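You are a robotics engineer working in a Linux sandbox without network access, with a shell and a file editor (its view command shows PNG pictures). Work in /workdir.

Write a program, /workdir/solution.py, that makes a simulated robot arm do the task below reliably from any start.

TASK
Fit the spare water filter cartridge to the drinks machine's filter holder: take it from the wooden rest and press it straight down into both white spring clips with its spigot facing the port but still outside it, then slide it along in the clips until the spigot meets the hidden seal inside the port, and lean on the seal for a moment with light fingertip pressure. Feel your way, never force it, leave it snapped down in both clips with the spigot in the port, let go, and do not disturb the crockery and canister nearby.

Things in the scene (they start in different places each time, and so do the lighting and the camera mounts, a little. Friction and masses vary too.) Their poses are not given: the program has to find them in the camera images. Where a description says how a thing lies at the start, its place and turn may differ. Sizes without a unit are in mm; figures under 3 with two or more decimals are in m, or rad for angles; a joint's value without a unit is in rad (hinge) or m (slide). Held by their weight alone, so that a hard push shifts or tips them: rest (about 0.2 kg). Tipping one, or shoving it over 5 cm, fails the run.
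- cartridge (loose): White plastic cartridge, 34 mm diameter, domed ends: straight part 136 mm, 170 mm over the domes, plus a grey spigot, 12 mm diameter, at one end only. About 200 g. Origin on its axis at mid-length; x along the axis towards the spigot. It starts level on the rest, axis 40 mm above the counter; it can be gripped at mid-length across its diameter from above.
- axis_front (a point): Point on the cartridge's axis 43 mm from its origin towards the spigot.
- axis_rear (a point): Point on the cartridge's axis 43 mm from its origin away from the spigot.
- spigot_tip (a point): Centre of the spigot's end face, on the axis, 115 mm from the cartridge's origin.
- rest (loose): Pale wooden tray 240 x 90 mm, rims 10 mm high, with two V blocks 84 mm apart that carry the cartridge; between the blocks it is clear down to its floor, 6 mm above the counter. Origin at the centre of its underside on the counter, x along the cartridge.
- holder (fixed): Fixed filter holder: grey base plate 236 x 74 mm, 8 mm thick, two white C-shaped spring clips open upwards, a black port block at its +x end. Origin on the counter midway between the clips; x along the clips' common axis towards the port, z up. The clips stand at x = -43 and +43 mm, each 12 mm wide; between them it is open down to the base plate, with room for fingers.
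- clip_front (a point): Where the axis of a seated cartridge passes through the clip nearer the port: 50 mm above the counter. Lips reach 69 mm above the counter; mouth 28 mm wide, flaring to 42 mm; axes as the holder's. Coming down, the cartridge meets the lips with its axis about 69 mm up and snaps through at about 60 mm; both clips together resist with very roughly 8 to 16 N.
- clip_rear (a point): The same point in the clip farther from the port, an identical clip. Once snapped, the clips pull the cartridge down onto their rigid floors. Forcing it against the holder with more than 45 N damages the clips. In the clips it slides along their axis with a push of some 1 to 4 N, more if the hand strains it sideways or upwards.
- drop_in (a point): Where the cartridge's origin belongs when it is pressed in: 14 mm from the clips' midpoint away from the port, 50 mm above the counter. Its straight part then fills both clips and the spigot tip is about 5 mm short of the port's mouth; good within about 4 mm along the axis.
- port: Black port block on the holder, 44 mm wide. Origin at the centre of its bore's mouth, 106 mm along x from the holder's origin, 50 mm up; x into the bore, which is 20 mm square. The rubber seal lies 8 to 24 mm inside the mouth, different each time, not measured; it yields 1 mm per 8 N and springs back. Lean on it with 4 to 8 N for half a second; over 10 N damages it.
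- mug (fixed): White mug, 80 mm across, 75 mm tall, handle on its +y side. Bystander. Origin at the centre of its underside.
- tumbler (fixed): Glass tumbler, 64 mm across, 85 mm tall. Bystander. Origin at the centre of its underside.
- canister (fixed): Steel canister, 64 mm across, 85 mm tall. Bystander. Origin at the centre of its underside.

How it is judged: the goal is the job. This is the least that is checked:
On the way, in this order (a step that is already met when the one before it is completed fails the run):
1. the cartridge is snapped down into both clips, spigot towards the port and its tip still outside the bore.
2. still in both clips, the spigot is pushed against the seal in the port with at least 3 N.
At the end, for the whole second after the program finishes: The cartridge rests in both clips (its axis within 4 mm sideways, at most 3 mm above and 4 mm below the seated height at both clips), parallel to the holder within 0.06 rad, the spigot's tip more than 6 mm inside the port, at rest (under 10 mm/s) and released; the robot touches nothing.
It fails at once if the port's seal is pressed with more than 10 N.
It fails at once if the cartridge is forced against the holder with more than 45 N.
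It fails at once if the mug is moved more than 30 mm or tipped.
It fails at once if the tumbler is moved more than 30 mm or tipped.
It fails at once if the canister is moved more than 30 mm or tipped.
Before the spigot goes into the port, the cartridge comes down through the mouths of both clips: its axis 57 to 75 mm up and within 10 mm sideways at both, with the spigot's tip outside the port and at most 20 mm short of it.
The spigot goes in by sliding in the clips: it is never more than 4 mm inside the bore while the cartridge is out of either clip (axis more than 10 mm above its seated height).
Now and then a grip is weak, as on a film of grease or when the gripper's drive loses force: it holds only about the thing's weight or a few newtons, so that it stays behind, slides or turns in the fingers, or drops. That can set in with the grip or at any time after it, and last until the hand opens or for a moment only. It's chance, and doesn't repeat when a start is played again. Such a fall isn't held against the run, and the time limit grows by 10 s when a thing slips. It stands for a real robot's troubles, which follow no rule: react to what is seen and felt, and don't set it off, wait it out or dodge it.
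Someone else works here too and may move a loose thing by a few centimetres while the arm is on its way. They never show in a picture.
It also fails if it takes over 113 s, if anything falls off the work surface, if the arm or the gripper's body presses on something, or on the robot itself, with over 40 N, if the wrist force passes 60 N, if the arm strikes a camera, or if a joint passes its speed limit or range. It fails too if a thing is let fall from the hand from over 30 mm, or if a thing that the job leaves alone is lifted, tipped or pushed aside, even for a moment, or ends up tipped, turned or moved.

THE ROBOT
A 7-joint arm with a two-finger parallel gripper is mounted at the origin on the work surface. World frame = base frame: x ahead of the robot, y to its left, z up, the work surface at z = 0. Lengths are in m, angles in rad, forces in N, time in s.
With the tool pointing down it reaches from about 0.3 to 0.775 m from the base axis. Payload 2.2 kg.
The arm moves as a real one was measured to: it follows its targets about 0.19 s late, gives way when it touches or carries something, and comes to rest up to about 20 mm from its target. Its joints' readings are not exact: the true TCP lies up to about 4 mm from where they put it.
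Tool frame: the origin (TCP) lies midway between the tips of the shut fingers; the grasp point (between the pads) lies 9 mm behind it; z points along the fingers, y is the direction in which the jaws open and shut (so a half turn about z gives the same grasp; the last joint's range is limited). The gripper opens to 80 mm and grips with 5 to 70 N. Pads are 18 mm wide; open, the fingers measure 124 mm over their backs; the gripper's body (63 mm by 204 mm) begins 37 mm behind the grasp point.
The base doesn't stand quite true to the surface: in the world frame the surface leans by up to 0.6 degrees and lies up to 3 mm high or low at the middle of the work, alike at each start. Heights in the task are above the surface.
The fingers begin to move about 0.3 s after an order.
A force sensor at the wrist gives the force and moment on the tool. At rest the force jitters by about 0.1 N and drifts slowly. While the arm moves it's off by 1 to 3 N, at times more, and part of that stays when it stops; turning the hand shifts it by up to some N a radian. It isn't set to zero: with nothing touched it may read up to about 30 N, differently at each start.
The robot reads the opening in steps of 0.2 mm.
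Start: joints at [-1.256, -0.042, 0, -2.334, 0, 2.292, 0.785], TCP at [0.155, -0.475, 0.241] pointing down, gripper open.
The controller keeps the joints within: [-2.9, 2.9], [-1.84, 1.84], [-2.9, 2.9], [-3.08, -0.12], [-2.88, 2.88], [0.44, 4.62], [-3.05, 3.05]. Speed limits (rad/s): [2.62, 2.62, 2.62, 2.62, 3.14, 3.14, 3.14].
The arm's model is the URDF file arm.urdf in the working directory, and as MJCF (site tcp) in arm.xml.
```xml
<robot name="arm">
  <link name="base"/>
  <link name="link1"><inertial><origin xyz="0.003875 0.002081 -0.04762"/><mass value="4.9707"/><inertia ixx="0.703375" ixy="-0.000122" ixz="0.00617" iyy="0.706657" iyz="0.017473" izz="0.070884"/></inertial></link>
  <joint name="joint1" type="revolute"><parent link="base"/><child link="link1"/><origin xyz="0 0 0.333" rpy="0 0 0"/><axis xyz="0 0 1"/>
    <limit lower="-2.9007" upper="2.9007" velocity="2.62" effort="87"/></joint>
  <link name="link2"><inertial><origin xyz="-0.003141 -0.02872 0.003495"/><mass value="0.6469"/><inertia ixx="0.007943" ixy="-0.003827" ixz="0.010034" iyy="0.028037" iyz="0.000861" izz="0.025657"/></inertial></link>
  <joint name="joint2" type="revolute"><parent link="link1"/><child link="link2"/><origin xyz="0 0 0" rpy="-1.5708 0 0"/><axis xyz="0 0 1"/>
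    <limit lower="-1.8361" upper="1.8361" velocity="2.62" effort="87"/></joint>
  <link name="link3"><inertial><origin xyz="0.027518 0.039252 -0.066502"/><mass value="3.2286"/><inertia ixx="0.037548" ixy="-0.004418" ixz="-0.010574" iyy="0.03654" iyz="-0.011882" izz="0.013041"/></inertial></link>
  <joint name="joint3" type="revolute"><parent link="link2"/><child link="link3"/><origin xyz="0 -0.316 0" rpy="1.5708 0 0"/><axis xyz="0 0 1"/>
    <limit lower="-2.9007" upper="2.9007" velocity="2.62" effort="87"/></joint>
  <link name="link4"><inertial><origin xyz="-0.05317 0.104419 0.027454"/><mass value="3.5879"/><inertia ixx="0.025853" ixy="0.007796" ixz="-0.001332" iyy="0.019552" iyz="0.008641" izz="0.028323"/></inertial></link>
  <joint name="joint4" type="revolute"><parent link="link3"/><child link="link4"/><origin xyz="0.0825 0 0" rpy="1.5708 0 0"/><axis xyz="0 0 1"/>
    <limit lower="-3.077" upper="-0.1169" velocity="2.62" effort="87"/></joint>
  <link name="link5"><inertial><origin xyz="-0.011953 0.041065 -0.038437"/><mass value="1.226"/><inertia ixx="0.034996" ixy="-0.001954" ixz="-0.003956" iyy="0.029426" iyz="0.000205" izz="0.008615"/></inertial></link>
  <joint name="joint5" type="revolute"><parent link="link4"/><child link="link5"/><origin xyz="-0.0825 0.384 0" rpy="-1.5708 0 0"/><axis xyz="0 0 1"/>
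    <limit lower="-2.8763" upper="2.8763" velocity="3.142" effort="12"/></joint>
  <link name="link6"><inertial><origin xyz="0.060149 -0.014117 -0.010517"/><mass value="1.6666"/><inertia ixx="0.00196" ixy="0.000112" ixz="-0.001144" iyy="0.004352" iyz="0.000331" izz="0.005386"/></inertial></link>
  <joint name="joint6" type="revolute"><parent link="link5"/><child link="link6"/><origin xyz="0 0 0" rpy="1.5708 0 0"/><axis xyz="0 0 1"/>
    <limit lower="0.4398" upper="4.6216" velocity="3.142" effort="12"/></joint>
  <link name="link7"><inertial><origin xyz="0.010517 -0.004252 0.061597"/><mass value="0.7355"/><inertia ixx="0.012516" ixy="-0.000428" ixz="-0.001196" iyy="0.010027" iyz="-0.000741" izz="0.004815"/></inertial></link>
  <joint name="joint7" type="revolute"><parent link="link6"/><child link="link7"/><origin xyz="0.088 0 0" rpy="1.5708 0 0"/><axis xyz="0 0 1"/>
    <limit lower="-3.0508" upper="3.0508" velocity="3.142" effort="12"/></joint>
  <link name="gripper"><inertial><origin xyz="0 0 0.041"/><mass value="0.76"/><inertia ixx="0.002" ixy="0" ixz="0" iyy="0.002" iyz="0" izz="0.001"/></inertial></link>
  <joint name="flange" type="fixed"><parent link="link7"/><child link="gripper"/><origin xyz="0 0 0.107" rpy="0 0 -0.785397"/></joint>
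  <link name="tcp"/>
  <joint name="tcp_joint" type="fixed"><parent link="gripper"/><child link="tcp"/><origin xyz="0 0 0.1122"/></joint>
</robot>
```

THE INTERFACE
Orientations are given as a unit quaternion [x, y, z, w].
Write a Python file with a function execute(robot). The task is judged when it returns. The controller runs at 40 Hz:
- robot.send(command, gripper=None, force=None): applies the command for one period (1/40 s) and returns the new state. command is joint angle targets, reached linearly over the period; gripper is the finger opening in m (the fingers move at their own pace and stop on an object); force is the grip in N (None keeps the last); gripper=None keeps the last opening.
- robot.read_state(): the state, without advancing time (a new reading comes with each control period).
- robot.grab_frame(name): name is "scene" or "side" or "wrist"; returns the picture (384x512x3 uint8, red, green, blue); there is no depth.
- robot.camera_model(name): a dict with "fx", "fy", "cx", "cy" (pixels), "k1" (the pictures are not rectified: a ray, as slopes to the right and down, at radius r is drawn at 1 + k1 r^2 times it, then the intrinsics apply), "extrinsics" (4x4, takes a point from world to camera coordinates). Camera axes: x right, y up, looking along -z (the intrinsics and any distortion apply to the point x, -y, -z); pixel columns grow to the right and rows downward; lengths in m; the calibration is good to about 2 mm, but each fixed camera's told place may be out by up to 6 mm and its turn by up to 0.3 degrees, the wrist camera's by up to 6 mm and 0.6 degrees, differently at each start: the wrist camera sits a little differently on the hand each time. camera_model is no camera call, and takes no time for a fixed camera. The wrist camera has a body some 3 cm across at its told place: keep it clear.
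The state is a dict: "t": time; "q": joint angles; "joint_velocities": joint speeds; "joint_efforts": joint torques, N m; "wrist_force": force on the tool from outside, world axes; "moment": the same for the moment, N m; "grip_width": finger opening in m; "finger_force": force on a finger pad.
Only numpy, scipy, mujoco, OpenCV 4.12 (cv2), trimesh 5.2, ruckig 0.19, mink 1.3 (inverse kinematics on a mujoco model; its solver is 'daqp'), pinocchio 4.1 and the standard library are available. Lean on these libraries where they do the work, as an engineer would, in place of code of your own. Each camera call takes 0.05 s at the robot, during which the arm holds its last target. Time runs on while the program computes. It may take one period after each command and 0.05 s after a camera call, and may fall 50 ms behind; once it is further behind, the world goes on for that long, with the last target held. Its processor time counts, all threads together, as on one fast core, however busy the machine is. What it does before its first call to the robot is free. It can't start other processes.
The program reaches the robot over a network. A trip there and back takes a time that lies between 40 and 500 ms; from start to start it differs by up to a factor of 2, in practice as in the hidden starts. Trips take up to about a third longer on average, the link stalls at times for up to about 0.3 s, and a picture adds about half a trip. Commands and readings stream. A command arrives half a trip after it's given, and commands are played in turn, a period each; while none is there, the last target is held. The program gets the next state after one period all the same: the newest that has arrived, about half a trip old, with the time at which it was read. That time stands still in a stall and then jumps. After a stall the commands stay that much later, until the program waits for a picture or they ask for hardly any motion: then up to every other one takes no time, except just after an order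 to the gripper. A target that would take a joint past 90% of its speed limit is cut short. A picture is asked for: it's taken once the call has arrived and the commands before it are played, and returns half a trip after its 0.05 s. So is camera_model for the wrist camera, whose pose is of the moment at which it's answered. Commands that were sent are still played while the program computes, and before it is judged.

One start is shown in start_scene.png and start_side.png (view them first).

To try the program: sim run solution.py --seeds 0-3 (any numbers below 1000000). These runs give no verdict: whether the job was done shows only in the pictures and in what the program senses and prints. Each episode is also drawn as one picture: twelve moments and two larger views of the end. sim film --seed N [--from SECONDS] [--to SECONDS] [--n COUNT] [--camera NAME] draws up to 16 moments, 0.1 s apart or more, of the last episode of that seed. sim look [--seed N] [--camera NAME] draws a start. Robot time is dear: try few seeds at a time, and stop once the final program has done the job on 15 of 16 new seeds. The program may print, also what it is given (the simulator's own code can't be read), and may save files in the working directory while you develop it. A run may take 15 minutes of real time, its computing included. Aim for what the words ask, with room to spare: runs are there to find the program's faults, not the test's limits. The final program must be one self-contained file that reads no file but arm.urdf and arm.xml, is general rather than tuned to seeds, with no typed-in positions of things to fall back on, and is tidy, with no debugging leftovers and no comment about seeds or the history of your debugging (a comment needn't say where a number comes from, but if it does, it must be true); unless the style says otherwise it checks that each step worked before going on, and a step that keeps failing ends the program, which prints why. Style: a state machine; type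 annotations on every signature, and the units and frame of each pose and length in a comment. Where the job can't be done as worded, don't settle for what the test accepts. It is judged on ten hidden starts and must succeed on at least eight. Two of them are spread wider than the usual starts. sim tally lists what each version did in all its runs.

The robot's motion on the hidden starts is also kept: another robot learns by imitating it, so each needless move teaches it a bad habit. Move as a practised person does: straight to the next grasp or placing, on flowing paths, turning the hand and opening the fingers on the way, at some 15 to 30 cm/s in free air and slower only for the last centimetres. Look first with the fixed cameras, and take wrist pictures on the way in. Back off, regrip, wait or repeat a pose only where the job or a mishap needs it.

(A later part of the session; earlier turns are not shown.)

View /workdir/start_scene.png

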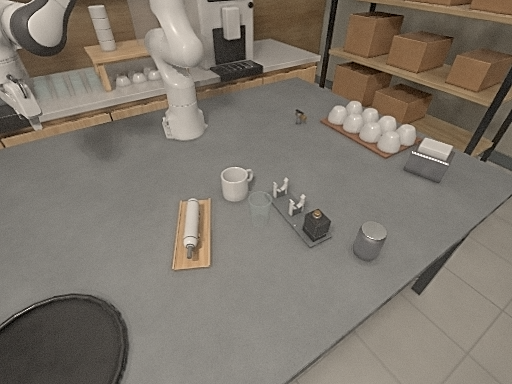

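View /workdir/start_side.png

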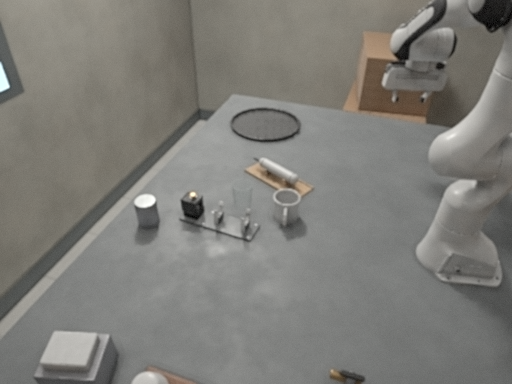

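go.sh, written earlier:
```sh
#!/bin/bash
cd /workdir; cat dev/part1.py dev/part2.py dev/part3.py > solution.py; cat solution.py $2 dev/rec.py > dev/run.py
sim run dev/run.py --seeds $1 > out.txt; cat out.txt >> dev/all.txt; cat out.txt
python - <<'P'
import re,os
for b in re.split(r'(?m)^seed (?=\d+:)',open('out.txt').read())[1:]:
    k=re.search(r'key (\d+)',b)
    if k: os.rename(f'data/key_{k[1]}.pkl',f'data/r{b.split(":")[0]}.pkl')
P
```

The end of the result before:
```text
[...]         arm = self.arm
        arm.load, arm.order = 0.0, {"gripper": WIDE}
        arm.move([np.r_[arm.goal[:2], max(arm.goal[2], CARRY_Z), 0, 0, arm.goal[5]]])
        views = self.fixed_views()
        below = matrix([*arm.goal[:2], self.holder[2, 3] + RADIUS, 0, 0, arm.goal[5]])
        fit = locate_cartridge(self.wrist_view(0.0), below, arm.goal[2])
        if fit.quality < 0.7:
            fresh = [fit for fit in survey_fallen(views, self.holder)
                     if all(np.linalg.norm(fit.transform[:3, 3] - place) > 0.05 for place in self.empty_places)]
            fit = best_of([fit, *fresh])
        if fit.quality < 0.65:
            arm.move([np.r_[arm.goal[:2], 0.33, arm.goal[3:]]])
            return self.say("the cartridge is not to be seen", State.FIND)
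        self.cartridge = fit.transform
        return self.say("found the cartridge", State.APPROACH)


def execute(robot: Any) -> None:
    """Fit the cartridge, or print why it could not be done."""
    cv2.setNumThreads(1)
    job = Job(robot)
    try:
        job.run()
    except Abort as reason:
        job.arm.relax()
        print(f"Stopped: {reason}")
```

```bash
cd /workdir; cat dev/part3.py
```

```bash
cd /workdir; cat dev/part2.py; cat dev/ed.py dev/go.sh
```

```bash
cd /workdir; cat dev/part1.py
```

```text


# ----------------------------------------------------------------------------------------------------- job

WIDE, AJAR, NARROW = 0.080, 0.056, 0.048  # m, finger openings: usual, at the holder, and where room is short
GRIP_FORCE = 60.0                       # N
WEIGHT = 2.0                            # N, the cartridge
GRASP = shift(0.002, 0.0, 0.0)          # m, hand in cartridge frame: where it is gripped, given room
OVERLOOK = shift(0.012, 0.0, 0.125)     # m, hand in cartridge frame: where it is looked at on the way in
CLEAR_Z, CARRY_Z = 0.115, 0.200         # m, hand in world: above the crockery, and while carrying
HOVER_Z = 0.081                         # m, the cartridge's axis in holder frame: just above the lips
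SNAP_DRIFT = 0.001                      # m that the hand falls back from the port as the cartridge snaps in
FINGER_ROOM = 0.023                     # m, holder frame: hand x up to which the fingers clear the clips
PRESS_RATES = (9.0, 2.5)                # N/s down onto the clips: until the lips are felt, and after
PRESS_LIMIT = 25.0                      # N
LEAN_RATE, LEAN_FORCE = 3.0, 6.0        # N/s and N, on the seal
BUMP_FORCE = 8.0                        # N, felt in what should be free air
MARGIN = 0.006                          # m, wanted between the hand and things that it should not touch
TIME_LIMIT = 108.0                      # s
MAX_VISITS = 8                          # to any one state
# Points (m, hand frame) under the gripper's body and under the wrist camera.
HAND_UNDERSIDE = np.vstack([box(np.linspace(-0.032, 0.032, 5), np.linspace(-0.102, 0.102, 21), (0.037,)),
                            box((0.045, 0.087), (-0.033, 0.009), (0.063,))])


class State(Enum):
    """Steps of the job; the last three are reached only after a mishap."""
    SURVEY = auto()
    APPROACH = auto()
    DESCEND = auto()
    GRIP = auto()
    CARRY = auto()
    LINE_UP = auto()
    PRESS = auto()
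    SLIDE = auto()
    LEAN = auto()
    LEAVE = auto()
    DONE = auto()
    SET_DOWN = auto()
    REGRIP = auto()
    FIND = auto()


def crowding(hand: Transform, opening: float, posts: Sequence[Post], floor: float) -> float:
    """How badly the hand (world) lacks its margin to the posts and the floor (m, world height); a touch counts 1."""
    finger = FINGER + [0, opening / 2, 0]
    points = apply(hand, np.vstack([finger, finger * [1, -1, 1], HAND_UNDERSIDE]))
    gaps = np.array([2 * (points[:, 2].min() - floor), *(post.gaps(points).min() for post in posts)])
    return float((np.maximum(1 - gaps / MARGIN, 0) ** 2).sum())


def plan_grasp(cartridge: Transform, posts: Sequence[Post], floor: float,
               failed: Sequence[Transform]) -> tuple[Transform, float]:
    """The plainest untried grasp (hand in cartridge frame) and opening (m) that has room above the floor (m, world).

    Where something stands close, the hand leans about the cartridge's axis, grips higher or grips off the middle.
    """
    choices = itertools.product(np.linspace(-0.42, 0.42, 15), (0.0, -0.01, 0.012, 0.03, -0.055), (0.0, 0.004),
                                (WIDE, NARROW))
    ranked = sorted((abs(roll) + 30 * abs(along) + 60 * high + 10 * (WIDE - opening), roll, along, high, opening)
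                    for roll, along, high, opening in choices)
    least, best = np.inf, (GRASP, WIDE)
    for oddness, roll, along, high, opening in ranked:
        if oddness >= least:
            break
        grasp = GRASP @ matrix([along, 0, 0, roll, 0, 0]) @ shift(z=high)
        repeats = sum(abs(old[0, 3] - grasp[0, 3]) < 0.005 and abs(pose_of(old)[3] - roll) < 0.05 for old in failed)
        cost = oddness + 4 * crowding(cartridge @ grasp, opening, posts, floor) + 10 * repeats
        if cost < least:
            least, best = cost, (grasp, opening)
    return best


class Job:
    """The state machine: each step acts, checks the outcome and names the next state."""

    def __init__(self, robot: Any) -> None:
        self.arm = Arm(robot)
        self.lenses = {name: robot.camera_model(name) for name in ("scene", "side", "wrist")}
        self.mount = np.linalg.inv(self.lenses["wrist"]["extrinsics"] @ self.arm.hand())  # wrist camera in hand
        self.calibrated = False
        self.holder = np.eye(4)     # in world
        self.cartridge = np.eye(4)  # in world, as last seen
        self.held = np.eye(4)       # cartridge in hand, as last seen
        self.grasp = GRASP          # hand in cartridge frame, as planned
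        self.opening = WIDE         # m, as planned
        self.failed: list[Transform] = []    # hand in cartridge frame: grasps that were blocked
        self.touched: list[Post] = []        # obstacles that were felt but not seen
        self.zero_moment = np.zeros(3)       # N m, world axes: the wrist's reading with nothing touched
        self.empty_places: list[Array] = []  # m, world: where the cartridge was looked for in vain
        self.zero = np.zeros(3)     # N, world axes: the wrist's reading with nothing touched
        self.friction = 3.5         # N, push that slides the cartridge; assumed high until it is felt
        self.state = State.SURVEY

    def run(self) -> None:
        """Step through the states until the job is done; raises Abort if it cannot be."""
        visits: Counter[State] = Counter()
        while self.state is not State.DONE:
            visits[self.state] += 1
            if visits[self.state] > MAX_VISITS:
                raise Abort(f"{self.state.name} has been tried {MAX_VISITS} times")
            if self.arm.state["t"] > TIME_LIMIT and self.state is not State.LEAVE:
                raise Abort(f"out of time before {self.state.name}")
            self.state = getattr(self, self.state.name.lower())()

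    def say(self, message: str, following: State) -> State:
        """Report how a step ended, and pass on the state that follows."""
        print(f"{self.arm.state['t']:5.1f} s  {self.state.name}: {message}")
        return following

    # Sensing.

    def fixed_views(self) -> list[View]:
        """Fresh pictures from both fixed cameras, in the world frame."""
        return [View(self.arm.picture(name), self.lenses[name], np.linalg.inv(self.lenses[name]["extrinsics"]))
                for name in ("scene", "side")]

    def wrist_view(self, settle: float = 0.3) -> View:
        """A fresh wrist picture, in the world frame, after settle (s) for the arm to catch up with its goal."""
        self.arm.hold(settle)
        view = View(self.arm.picture("wrist"), self.lenses["wrist"], self.mount)
        if not self.calibrated and self.arm.state["grip_width"] > WIDE - 0.001:
            pads = locate_pads(view)
            self.calibrated = pads.quality > 0.55
            if self.calibrated:
                self.mount = np.linalg.inv(pads.transform) @ self.mount
                view.place(self.mount)
        view.hide(box((0.0, 0.025), (-0.04, 0.04), (0.037, 0.050)))
        for side in (-1, 1):
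            view.hide((FINGER + [0, self.arm.state["grip_width"] / 2, 0]) * [1, side, 1])
        view.place(self.arm.hand() @ self.mount)
        return view

    def see_held(self, view: View) -> bool:
        """Update where the cartridge lies between the fingers and mask it in the view; False if it is not there."""
        hand = self.arm.hand()
        view.place(self.mount)
        fit = track_cartridge(view, self.held)
        view.place(hand @ self.mount)
        if fit.quality < 0.5:
            return False
        self.held, self.cartridge = fit.transform, hand @ fit.transform
        for points in (BODY, SPIGOT):
            view.hide(apply(self.cartridge, points))
        return True

    def see_in_holder(self, settle: float = 0.0) -> bool:
        """Update the cartridge and the holder from one close picture; False if the cartridge is not in the hand."""
        view = self.wrist_view(settle)
        if not self.see_held(view):
            return False
        fit = track_holder(view, self.holder)
        if fit.quality > 0.45:
            self.holder = fit.transform
        return True

    def placing(self) -> Pose:
        """The held cartridge in the holder frame."""
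        return pose_of(np.linalg.inv(self.holder) @ self.arm.hand() @ self.held)

    def axis_points(self) -> Array:
        """The cartridge's axis at the rear clip, the front clip and the spigot's tip (m, holder frame), as last seen."""
        return apply(np.linalg.inv(self.holder) @ self.cartridge, box((-CLIP_X, CLIP_X, SPIGOT_TIP_X), (0,), (0,)))

    def clips_snapped(self) -> int:
        """How many clips the cartridge was last seen down in."""
        points = self.axis_points()[:2]
        return int((np.abs(points - box((-CLIP_X, CLIP_X), (0,), (SEAT_Z,))) < [0.03, 0.006, 0.007]).all(axis=1).sum())

    def on_clips(self) -> bool:
        """Whether the cartridge was last seen in the clips or lying on their lips."""
        offsets = self.axis_points()[:2] - box((-CLIP_X, CLIP_X), (0,), ((SEAT_Z + LIP_Z) / 2,))
        return bool((np.abs(offsets) < [0.035, 0.010, 0.018]).all())

    def fitting_state(self) -> State:
        """The step to go on with, by how many clips hold the cartridge."""
        return (State.LINE_UP, State.PRESS, State.SLIDE)[self.clips_snapped()]

    def depth(self) -> float:
        """How far (m) the spigot's tip was last seen inside the port."""
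        return float(self.axis_points()[2, 0] - MOUTH_X)

    def felt(self, seconds: float = 0.06) -> Array:
        """Force on the cartridge from the holder (N, holder axes)."""
        return (self.arm.force(seconds) - self.zero) @ self.holder[:3, :3]

    def bumped(self) -> bool:
        """Whether the hand has met something on a move through free air."""
        return bool(np.linalg.norm(self.arm.force(0.1) - self.zero) > BUMP_FORCE)

    def emptied(self) -> bool:
        """Whether the fingers have shut past the cartridge's diameter."""
        return self.arm.state["grip_width"] < 2 * RADIUS - 0.006

    def firm(self) -> bool:
        """Whether the fingers squeeze the cartridge about as hard as they were told to."""
        return not self.emptied() and self.arm.state["finger_force"] > 0.7 * GRIP_FORCE

    def well_held(self) -> bool:
        """Whether the grip is firm, with the cartridge level on the pads and the fingers where they clear the clips."""
        x, _, z, _, pitch, _ = pose_of(self.held)
        return self.firm() and bool(-0.006 < x < 0.008 and abs(z) < 0.007 and abs(pitch) < 0.09)

    # Shared moves.

    def over_clips(self, height: float) -> Pose:
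        """Hand pose (world) that has the held cartridge level over the drop-in point, its axis at a height (m)."""
        return self.arm.reachable(self.holder @ shift(DROP_IN_X + SNAP_DRIFT, 0.0, height) @ np.linalg.inv(self.held))

    def rise(self, towards: Pose) -> list[Pose]:
        """Corners (hand in world), if any are needed, that lead straight up past the crockery and bend towards a pose."""
        here = self.arm.goal
        if here[2] > CLEAR_Z:
            return []
        top = np.r_[here[:2], max(towards[2], CLEAR_Z + 0.05), here[3:]]
        share = 0.14 / max(np.linalg.norm(towards[:2] - here[:2]), 0.28)
        return [raised(here, 0.03), top, top + share * (towards - top)]

    def grasp_between_clips(self) -> Transform:
        """The grasp (hand in cartridge frame) nearest the usual one that has the fingers clear of the clips."""
        x = (np.linalg.inv(self.holder) @ self.cartridge @ GRASP)[0, 3]  # m, holder frame
        return GRASP @ shift(np.clip(x, 0.003 - FINGER_ROOM, FINGER_ROOM - 0.003) - x)

    def let_go(self) -> None:
        """Take the strain off the cartridge and open the fingers a little."""
        self.arm.load = 0.0
        self.arm.relax(0.3)
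        self.arm.order = {"gripper": AJAR}
        if not self.arm.hold(3.0, lambda: self.arm.state["grip_width"] > 2 * RADIUS + 0.003):
            raise Abort("the fingers do not open")

    def yield_sideways(self) -> None:
        """Give way a little to any force across the clips' axis."""
        strain = self.holder[:3, :3] @ (self.felt() * [0, 1, 1])
        self.arm.push = self.arm.push + np.r_[np.clip(strain, -4, 4), 0, 0, 0] * 0.7 * PERIOD

    def blocked(self) -> State:
        """Note where the lowered hand has come down on something, unless it is with a finger, and look again."""
        hand = self.arm.hand()
        lift = max((self.arm.force() - self.zero)[2], 1.0)                           # N
        side = hand[:3, 0] @ (self.arm.state["moment"] - self.zero_moment) / lift  # m, hand y
        self.failed.append(self.grasp)
        if abs(side) > 0.055:
            self.touched.append(Post(*apply(hand, np.array([0.0, np.clip(side, -0.1, 0.1), 0.037])), 0.015))
        return self.say("the hand met something", State.APPROACH)

    # States.

    def survey(self) -> State:
        """Find the holder and the cartridge with the fixed cameras."""
        views = self.fixed_views()
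        holder = survey_holder(views)
        rest = search(views, ON_REST_PROBES, (*WORK_CENTRE, REST_Z), WORK_HALF, 0.005, AXIS_YAWS, 1)[0]
        cartridge = survey_cartridge(views, rest.transform, holder.transform)
        if holder.quality < 0.35 or cartridge.quality < 0.45:
            return self.say("the holder or the cartridge is not to be seen", State.SURVEY)
        self.holder, self.cartridge = holder.transform, cartridge.transform
        return self.say("found the holder and the cartridge", State.APPROACH)

    def approach(self) -> State:
        """Bring the open hand over the cartridge and locate it with the wrist camera."""
        target = self.arm.reachable(matrix(pose_of(self.cartridge) * [1, 1, 1, 0, 0, 1]) @ OVERLOOK)
        target[2] = max(target[2], REST_Z + OVERLOOK[2, 3])
        if not 0.27 < np.hypot(*target[:2]) < 0.80:
            raise Abort("the cartridge lies out of reach")
        middle = (self.arm.goal + target) / 2
        middle[:2] *= max(1.0, min(0.47, np.hypot(*target[:2])) / np.hypot(*middle[:2]))  # swing round the base
        middle[2] = max(middle[2], target[2])
        self.arm.load, self.arm.order = 0.0, {"gripper": WIDE}
        self.arm.move(self.rise(middle) + [middle, target])
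        view = self.wrist_view()
        fit = locate_cartridge(view, self.cartridge, 0.08)
        if fit.quality < 0.6:
            self.empty_places.append(self.cartridge[:3, 3])
            return self.say("the cartridge is not under the hand", State.FIND)
        offset, self.cartridge = pose_of(np.linalg.inv(self.cartridge) @ fit.transform), fit.transform
        if abs(offset[5]) > 0.7 or np.hypot(*offset[:2]) > 0.07:
            return self.say("the cartridge lies otherwise than expected", State.APPROACH)
        if np.linalg.norm((self.cartridge - self.holder @ shift(CLIP_X))[:2, 3]) < 0.14 and not self.on_clips():
            self.holder = best_of([locate_holder(view, self.holder), Fit(self.holder, 0.55)]).transform
        if self.on_clips():
            self.grasp, self.opening = self.grasp_between_clips(), AJAR
        else:
            posts = locate_obstacles(view, self.holder, self.cartridge) + self.touched
            floor = min(self.cartridge[2, 3] - RADIUS, self.holder[2, 3] + 0.010)  # m, world: counter or tray
            self.grasp, self.opening = plan_grasp(self.cartridge, posts, floor, self.failed)
        return self.say("the cartridge is under the hand", State.DESCEND)

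    def descend(self) -> State:
        """Lower the open fingers round the cartridge."""
        target = self.arm.reachable(self.cartridge @ self.grasp)
        self.zero, self.zero_moment = self.arm.force(), self.arm.state["moment"]
        self.arm.order = {"gripper": self.opening}
        if not self.arm.move([raised(target, 0.07), raised(target, 0.03), target], 0.18, self.bumped):
            return self.blocked()
        return State.GRIP

    def grip(self) -> State:
        """See that the cartridge lies between the pads, and centre the hand on it while the fingers shut."""
        arm = self.arm
        view = self.wrist_view(0.2)
        touching = self.felt()[2] > 2.0 and not self.on_clips()
        self.held = np.linalg.inv(arm.hand()) @ self.cartridge
        seen = self.see_held(view)
        target = arm.reachable(upright(self.cartridge) @ self.grasp)
        error = np.linalg.norm(target[:3] - arm.hand()[:3, 3])  # m
        if touching and not (seen and error < 0.007 and self.held[2, 3] > -0.006):
            return self.blocked()
        if not seen or error > 0.025:
            return self.say("the cartridge is not between the pads", State.APPROACH)
        if error < 0.007:
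            self.zero, arm.order = arm.force(), {"gripper": 0.0, "force": GRIP_FORCE}
        if error > 0.002 and not touching:
            arm.anchor()
            arm.move([target])
        if error >= 0.007:
            return self.say("the cartridge was off centre", State.GRIP)
        arm.hold(3.0, lambda: arm.state["grip_width"] < 2 * RADIUS + 0.002)
        if not arm.hold(0.6, self.firm):
            return self.say("no firm grip", State.REGRIP)
        self.held = matrix(pose_of(np.linalg.inv(arm.hand()) @ self.cartridge) * [1, 0, 1, 0, 1, 0])  # jaws centre it
        if not self.on_clips():
            return self.say("gripped", State.CARRY)
        return self.say("gripped at the holder", self.fitting_state())

    def carry(self) -> State:
        """Lift the cartridge over the crockery, and locate the holder from just short of it, past the cartridge."""
        from_left = self.placing()[1] > -0.025
        target = self.arm.reachable(self.holder @ shift(0.025, 0.075 if from_left else -0.125, CARRY_Z))
        self.arm.load, self.empty_places = WEIGHT, []
        if not self.arm.move(self.rise(target) + [target], until=self.emptied):
            stayed = np.linalg.norm((self.arm.hand() - self.cartridge)[:3, 3]) < 0.06
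            return self.say("the cartridge slipped out of the fingers", State.APPROACH if stayed else State.FIND)
        view = self.wrist_view()
        if self.emptied():
            return self.say("the cartridge slipped out of the fingers", State.FIND)
        self.see_held(view)
        fit = locate_holder(view, self.holder)
        as_expected = np.linalg.norm((fit.transform - self.holder)[:3, 3]) < 0.014
        if fit.quality < (0.38 if as_expected else 0.5):
            self.holder = survey_holder(self.fixed_views()).transform
            return self.say("the holder is not where it was expected", State.CARRY)
        self.holder = fit.transform
        return self.say("the holder is in view", State.LINE_UP)

    def line_up(self) -> State:
        """Bring the cartridge to just above the clips' lips, and look at both once more."""
        way_in = [self.over_clips(z) for z in (0.16, CLEAR_Z) if self.arm.goal[2] > z]
        self.arm.load = WEIGHT
        self.arm.move([*way_in, self.over_clips(HOVER_Z)], 0.2, self.emptied)
        if self.emptied() or not self.see_in_holder(0.3):
            return self.say("the cartridge is not seen in the fingers", State.FIND if self.emptied() else State.SET_DOWN)
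        self.arm.hold(0.1)
        self.zero = self.arm.force(0.3)
        if not self.well_held():
            return self.say("the grip is no good for pressing", State.SET_DOWN)
        return self.say("over the clips", State.PRESS)

    def meet_lips(self) -> None:
        """Lower the cartridge to the lips, taking out what error is left."""
        self.arm.anchor()
        target = self.over_clips(LIP_Z + 0.001)
        self.arm.move([raised(target, 0.6 * (self.arm.goal[2] - target[2])), target], 0.03)

    def press(self) -> State:
        """Press straight down, ever harder, until the cartridge drops through the lips and meets the floors."""
        arm = self.arm
        resumed = self.clips_snapped() > 0
        if resumed:
            arm.move([self.over_clips(SEAT_Z + 0.002)], 0.03)
        else:
            self.meet_lips()
        give, wanted = arm.give(np.eye(3)[2]), arm.goal[2]  # m/N; m, world height the hand would sink to if free
        lowest = self.over_clips(SEAT_Z + 0.005)[2]          # m, world: from here on the press is a push, not a motion
        through = SEAT_Z + (0.0015 if resumed else 0.004)    # m, holder frame: with the axis below it the snap is over
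        peak = 0.0                                           # N
        while True:
            wanted -= PRESS_RATES[int(peak > 3.0)] * give * PERIOD
            arm.goal[2] = min(arm.goal[2], max(wanted, lowest))
            self.yield_sideways()
            arm.push[2] = (wanted - arm.goal[2]) / give
            arm.step()
            height, force = self.placing()[2], self.felt()[2]
            if height < through and peak > 4.0:
                break
            if peak < 4.0 <= force and not resumed:
                through = max(through, min(height - 0.012, SEAT_Z + 0.009))
            peak = max(peak, force)
            if max(force, -arm.push[2] - 5.0) > PRESS_LIMIT or height < SEAT_Z - 0.005 or self.emptied():
                break
        arm.relax()
        if not self.see_in_holder() or not self.well_held():
            return self.say("the cartridge has moved in the fingers", State.REGRIP)
        if self.clips_snapped() < 2:
            return self.say(f"not in both clips at {peak:.0f} N", self.fitting_state())
        return self.say(f"snapped in at {peak:.0f} N, tip {-self.depth() * 1e3:.1f} mm short of the port", State.SLIDE)

    def slide(self) -> State:
        """Slide the cartridge towards the port until the push rises above the clips' friction."""
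        arm, axis = self.arm, self.holder[:3, 0]
        stride = LEAN_RATE * arm.give(axis) * PERIOD  # m: on meeting the seal the force grows at LEAN_RATE
        start = self.placing()[0]  # m, holder frame, like end
        end = min(MOUTH_X + SEAL_DEPTHS[1] + 0.004 - SPIGOT_TIP_X, FINGER_ROOM + self.held[0, 3])
        trail: list[tuple[float, float]] = []  # (m, N): place and push
        lightest = self.friction               # N
        for _ in range(int((end - start + 0.015) / stride)):
            arm.goal[:3] += axis * stride
            if len(trail) * PERIOD > 0.6:  # by then the strain left from pressing has gone
                self.yield_sideways()
            arm.step()
            place, push = self.placing()[0], -self.felt(0.1)[0]
            trail.append((place, push))
            behind = [force for x, force in trail if max(start + 0.001, place - 0.005) < x < place - 0.001]
            if len(behind) > 5:
                self.friction = min(float(np.median(behind)), 4.0)
                lightest = min(lightest, self.friction)
            if push > self.friction + 1.5:
                return self.say(f"slid with {self.friction:.1f} N, then met something", State.LEAN)
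            if place > end or not self.firm():
                break
        self.friction = lightest  # what came later was the pads' friction
        arm.relax()
        self.see_held(self.wrist_view(0.0))
        return self.say("the grip gave way before the seal was felt", State.REGRIP)

    def lean(self) -> State:
        """Top the push up to fingertip pressure, hold it, and see that it is the seal that resists."""
        arm, axis = self.arm, self.holder[:3, 0]
        # At rest the clips may bear all of their sliding friction or none of it: aim between the two.
        wanted = LEAN_FORCE + self.friction - 0.35 * max(self.friction, 1.0)  # N
        start = self.placing()[0]  # m, holder frame

        def amiss() -> bool:
            return self.placing()[0] > start + 0.003 or -self.felt()[0] > wanted + 1.2

        for _ in range(5):
            arm.hold(0.7, amiss)
            arm.hold(1.0, lambda: amiss() or abs(self.felt(0.1)[0] - self.felt(0.3)[0]) < 0.12)
            if amiss():
                break
            shortfall = wanted + self.felt(0.1)[0]  # N
            if shortfall < 0.8:
                arm.hold(0.3)
                seen, push = self.see_held(self.wrist_view(0.0)), -self.felt()[0]
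                if seen and self.depth() > SEAL_DEPTHS[0] - 0.003 and push > wanted - 1.5:
                    return self.say(f"pushed with {push:.1f} N, tip {self.depth() * 1e3:.1f} mm in", State.LEAVE)
                break
            if not arm.bear(axis * min(shortfall, 3.0), LEAN_RATE, amiss):
                break
        arm.relax()
        before = self.held[0, 3]
        firm = self.see_held(self.wrist_view(0.0)) and self.well_held() and abs(self.held[0, 3] - before) < 0.001
        if firm and self.placing()[0] > start + 0.002:
            return self.say("that was not the seal yet", State.SLIDE)
        return self.say("no steady push on the seal", State.REGRIP)

    def leave(self) -> State:
        """Let go, lift the hand clear, and see that the cartridge has stayed fitted."""
        self.let_go()
        self.arm.move([raised(self.arm.goal, 0.10)])
        view = self.wrist_view()
        fit = fit_cartridge(view, upright(self.cartridge), (0.005, 0.005, 0.003, 0, 0.005, 0.03))
        self.cartridge = (fit if fit.quality > 0.6 else locate_cartridge(view, self.cartridge, 0.04)).transform
        view.hide(apply(self.cartridge, BODY))
        self.holder = track_holder(view, self.holder).transform
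        if self.clips_snapped() < 2 or self.depth() < 0.006:
            return self.say("the cartridge has not stayed in place", State.APPROACH)
        return self.say(f"fitted: in both clips, tip {self.depth() * 1e3:.1f} mm in", State.DONE)

    def set_down(self) -> State:
        """Rest the cartridge on the clips' lips, so that it can be gripped afresh."""
        self.meet_lips()
        self.arm.move([raised(self.arm.goal, -0.005)], 0.01, lambda: self.felt()[2] > WEIGHT)
        self.cartridge = self.arm.hand() @ self.held
        return self.say("the cartridge rests on the lips", State.REGRIP)

    def regrip(self) -> State:
        """Open the fingers round the supported cartridge and centre them on it again."""
        self.let_go()
        self.grasp = self.grasp_between_clips() if self.on_clips() else self.grasp
        self.arm.move([self.arm.reachable(upright(self.cartridge) @ self.grasp)], 0.08)
        return State.GRIP

    def find(self) -> State:
        """Look for a cartridge that has fallen: under the hand, with the fixed cameras, then from higher up."""
        arm = self.arm
        arm.load, arm.order = 0.0, {"gripper": WIDE}
        arm.move([np.r_[arm.goal[:2], max(arm.goal[2], CARRY_Z), 0, 0, arm.goal[5]]])
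        views = self.fixed_views()
        below = matrix([*arm.goal[:2], self.holder[2, 3] + RADIUS, 0, 0, arm.goal[5]])
        fit = locate_cartridge(self.wrist_view(0.0), below, arm.goal[2])
        if fit.quality < 0.7:
            fresh = [fit for fit in survey_fallen(views, self.holder)
                     if all(np.linalg.norm(fit.transform[:3, 3] - place) > 0.05 for place in self.empty_places)]
            fit = best_of([fit, *fresh])
        if fit.quality < 0.65:
            arm.move([np.r_[arm.goal[:2], 0.33, arm.goal[3:]]])
            return self.say("the cartridge is not to be seen", State.FIND)
        self.cartridge = fit.transform
        return self.say("found the cartridge", State.APPROACH)


def execute(robot: Any) -> None:
    """Fit the cartridge, or print why it could not be done."""
    cv2.setNumThreads(1)
    job = Job(robot)
    try:
        job.run()
    except Abort as reason:
        job.arm.relax()
        print(f"Stopped: {reason}")
```

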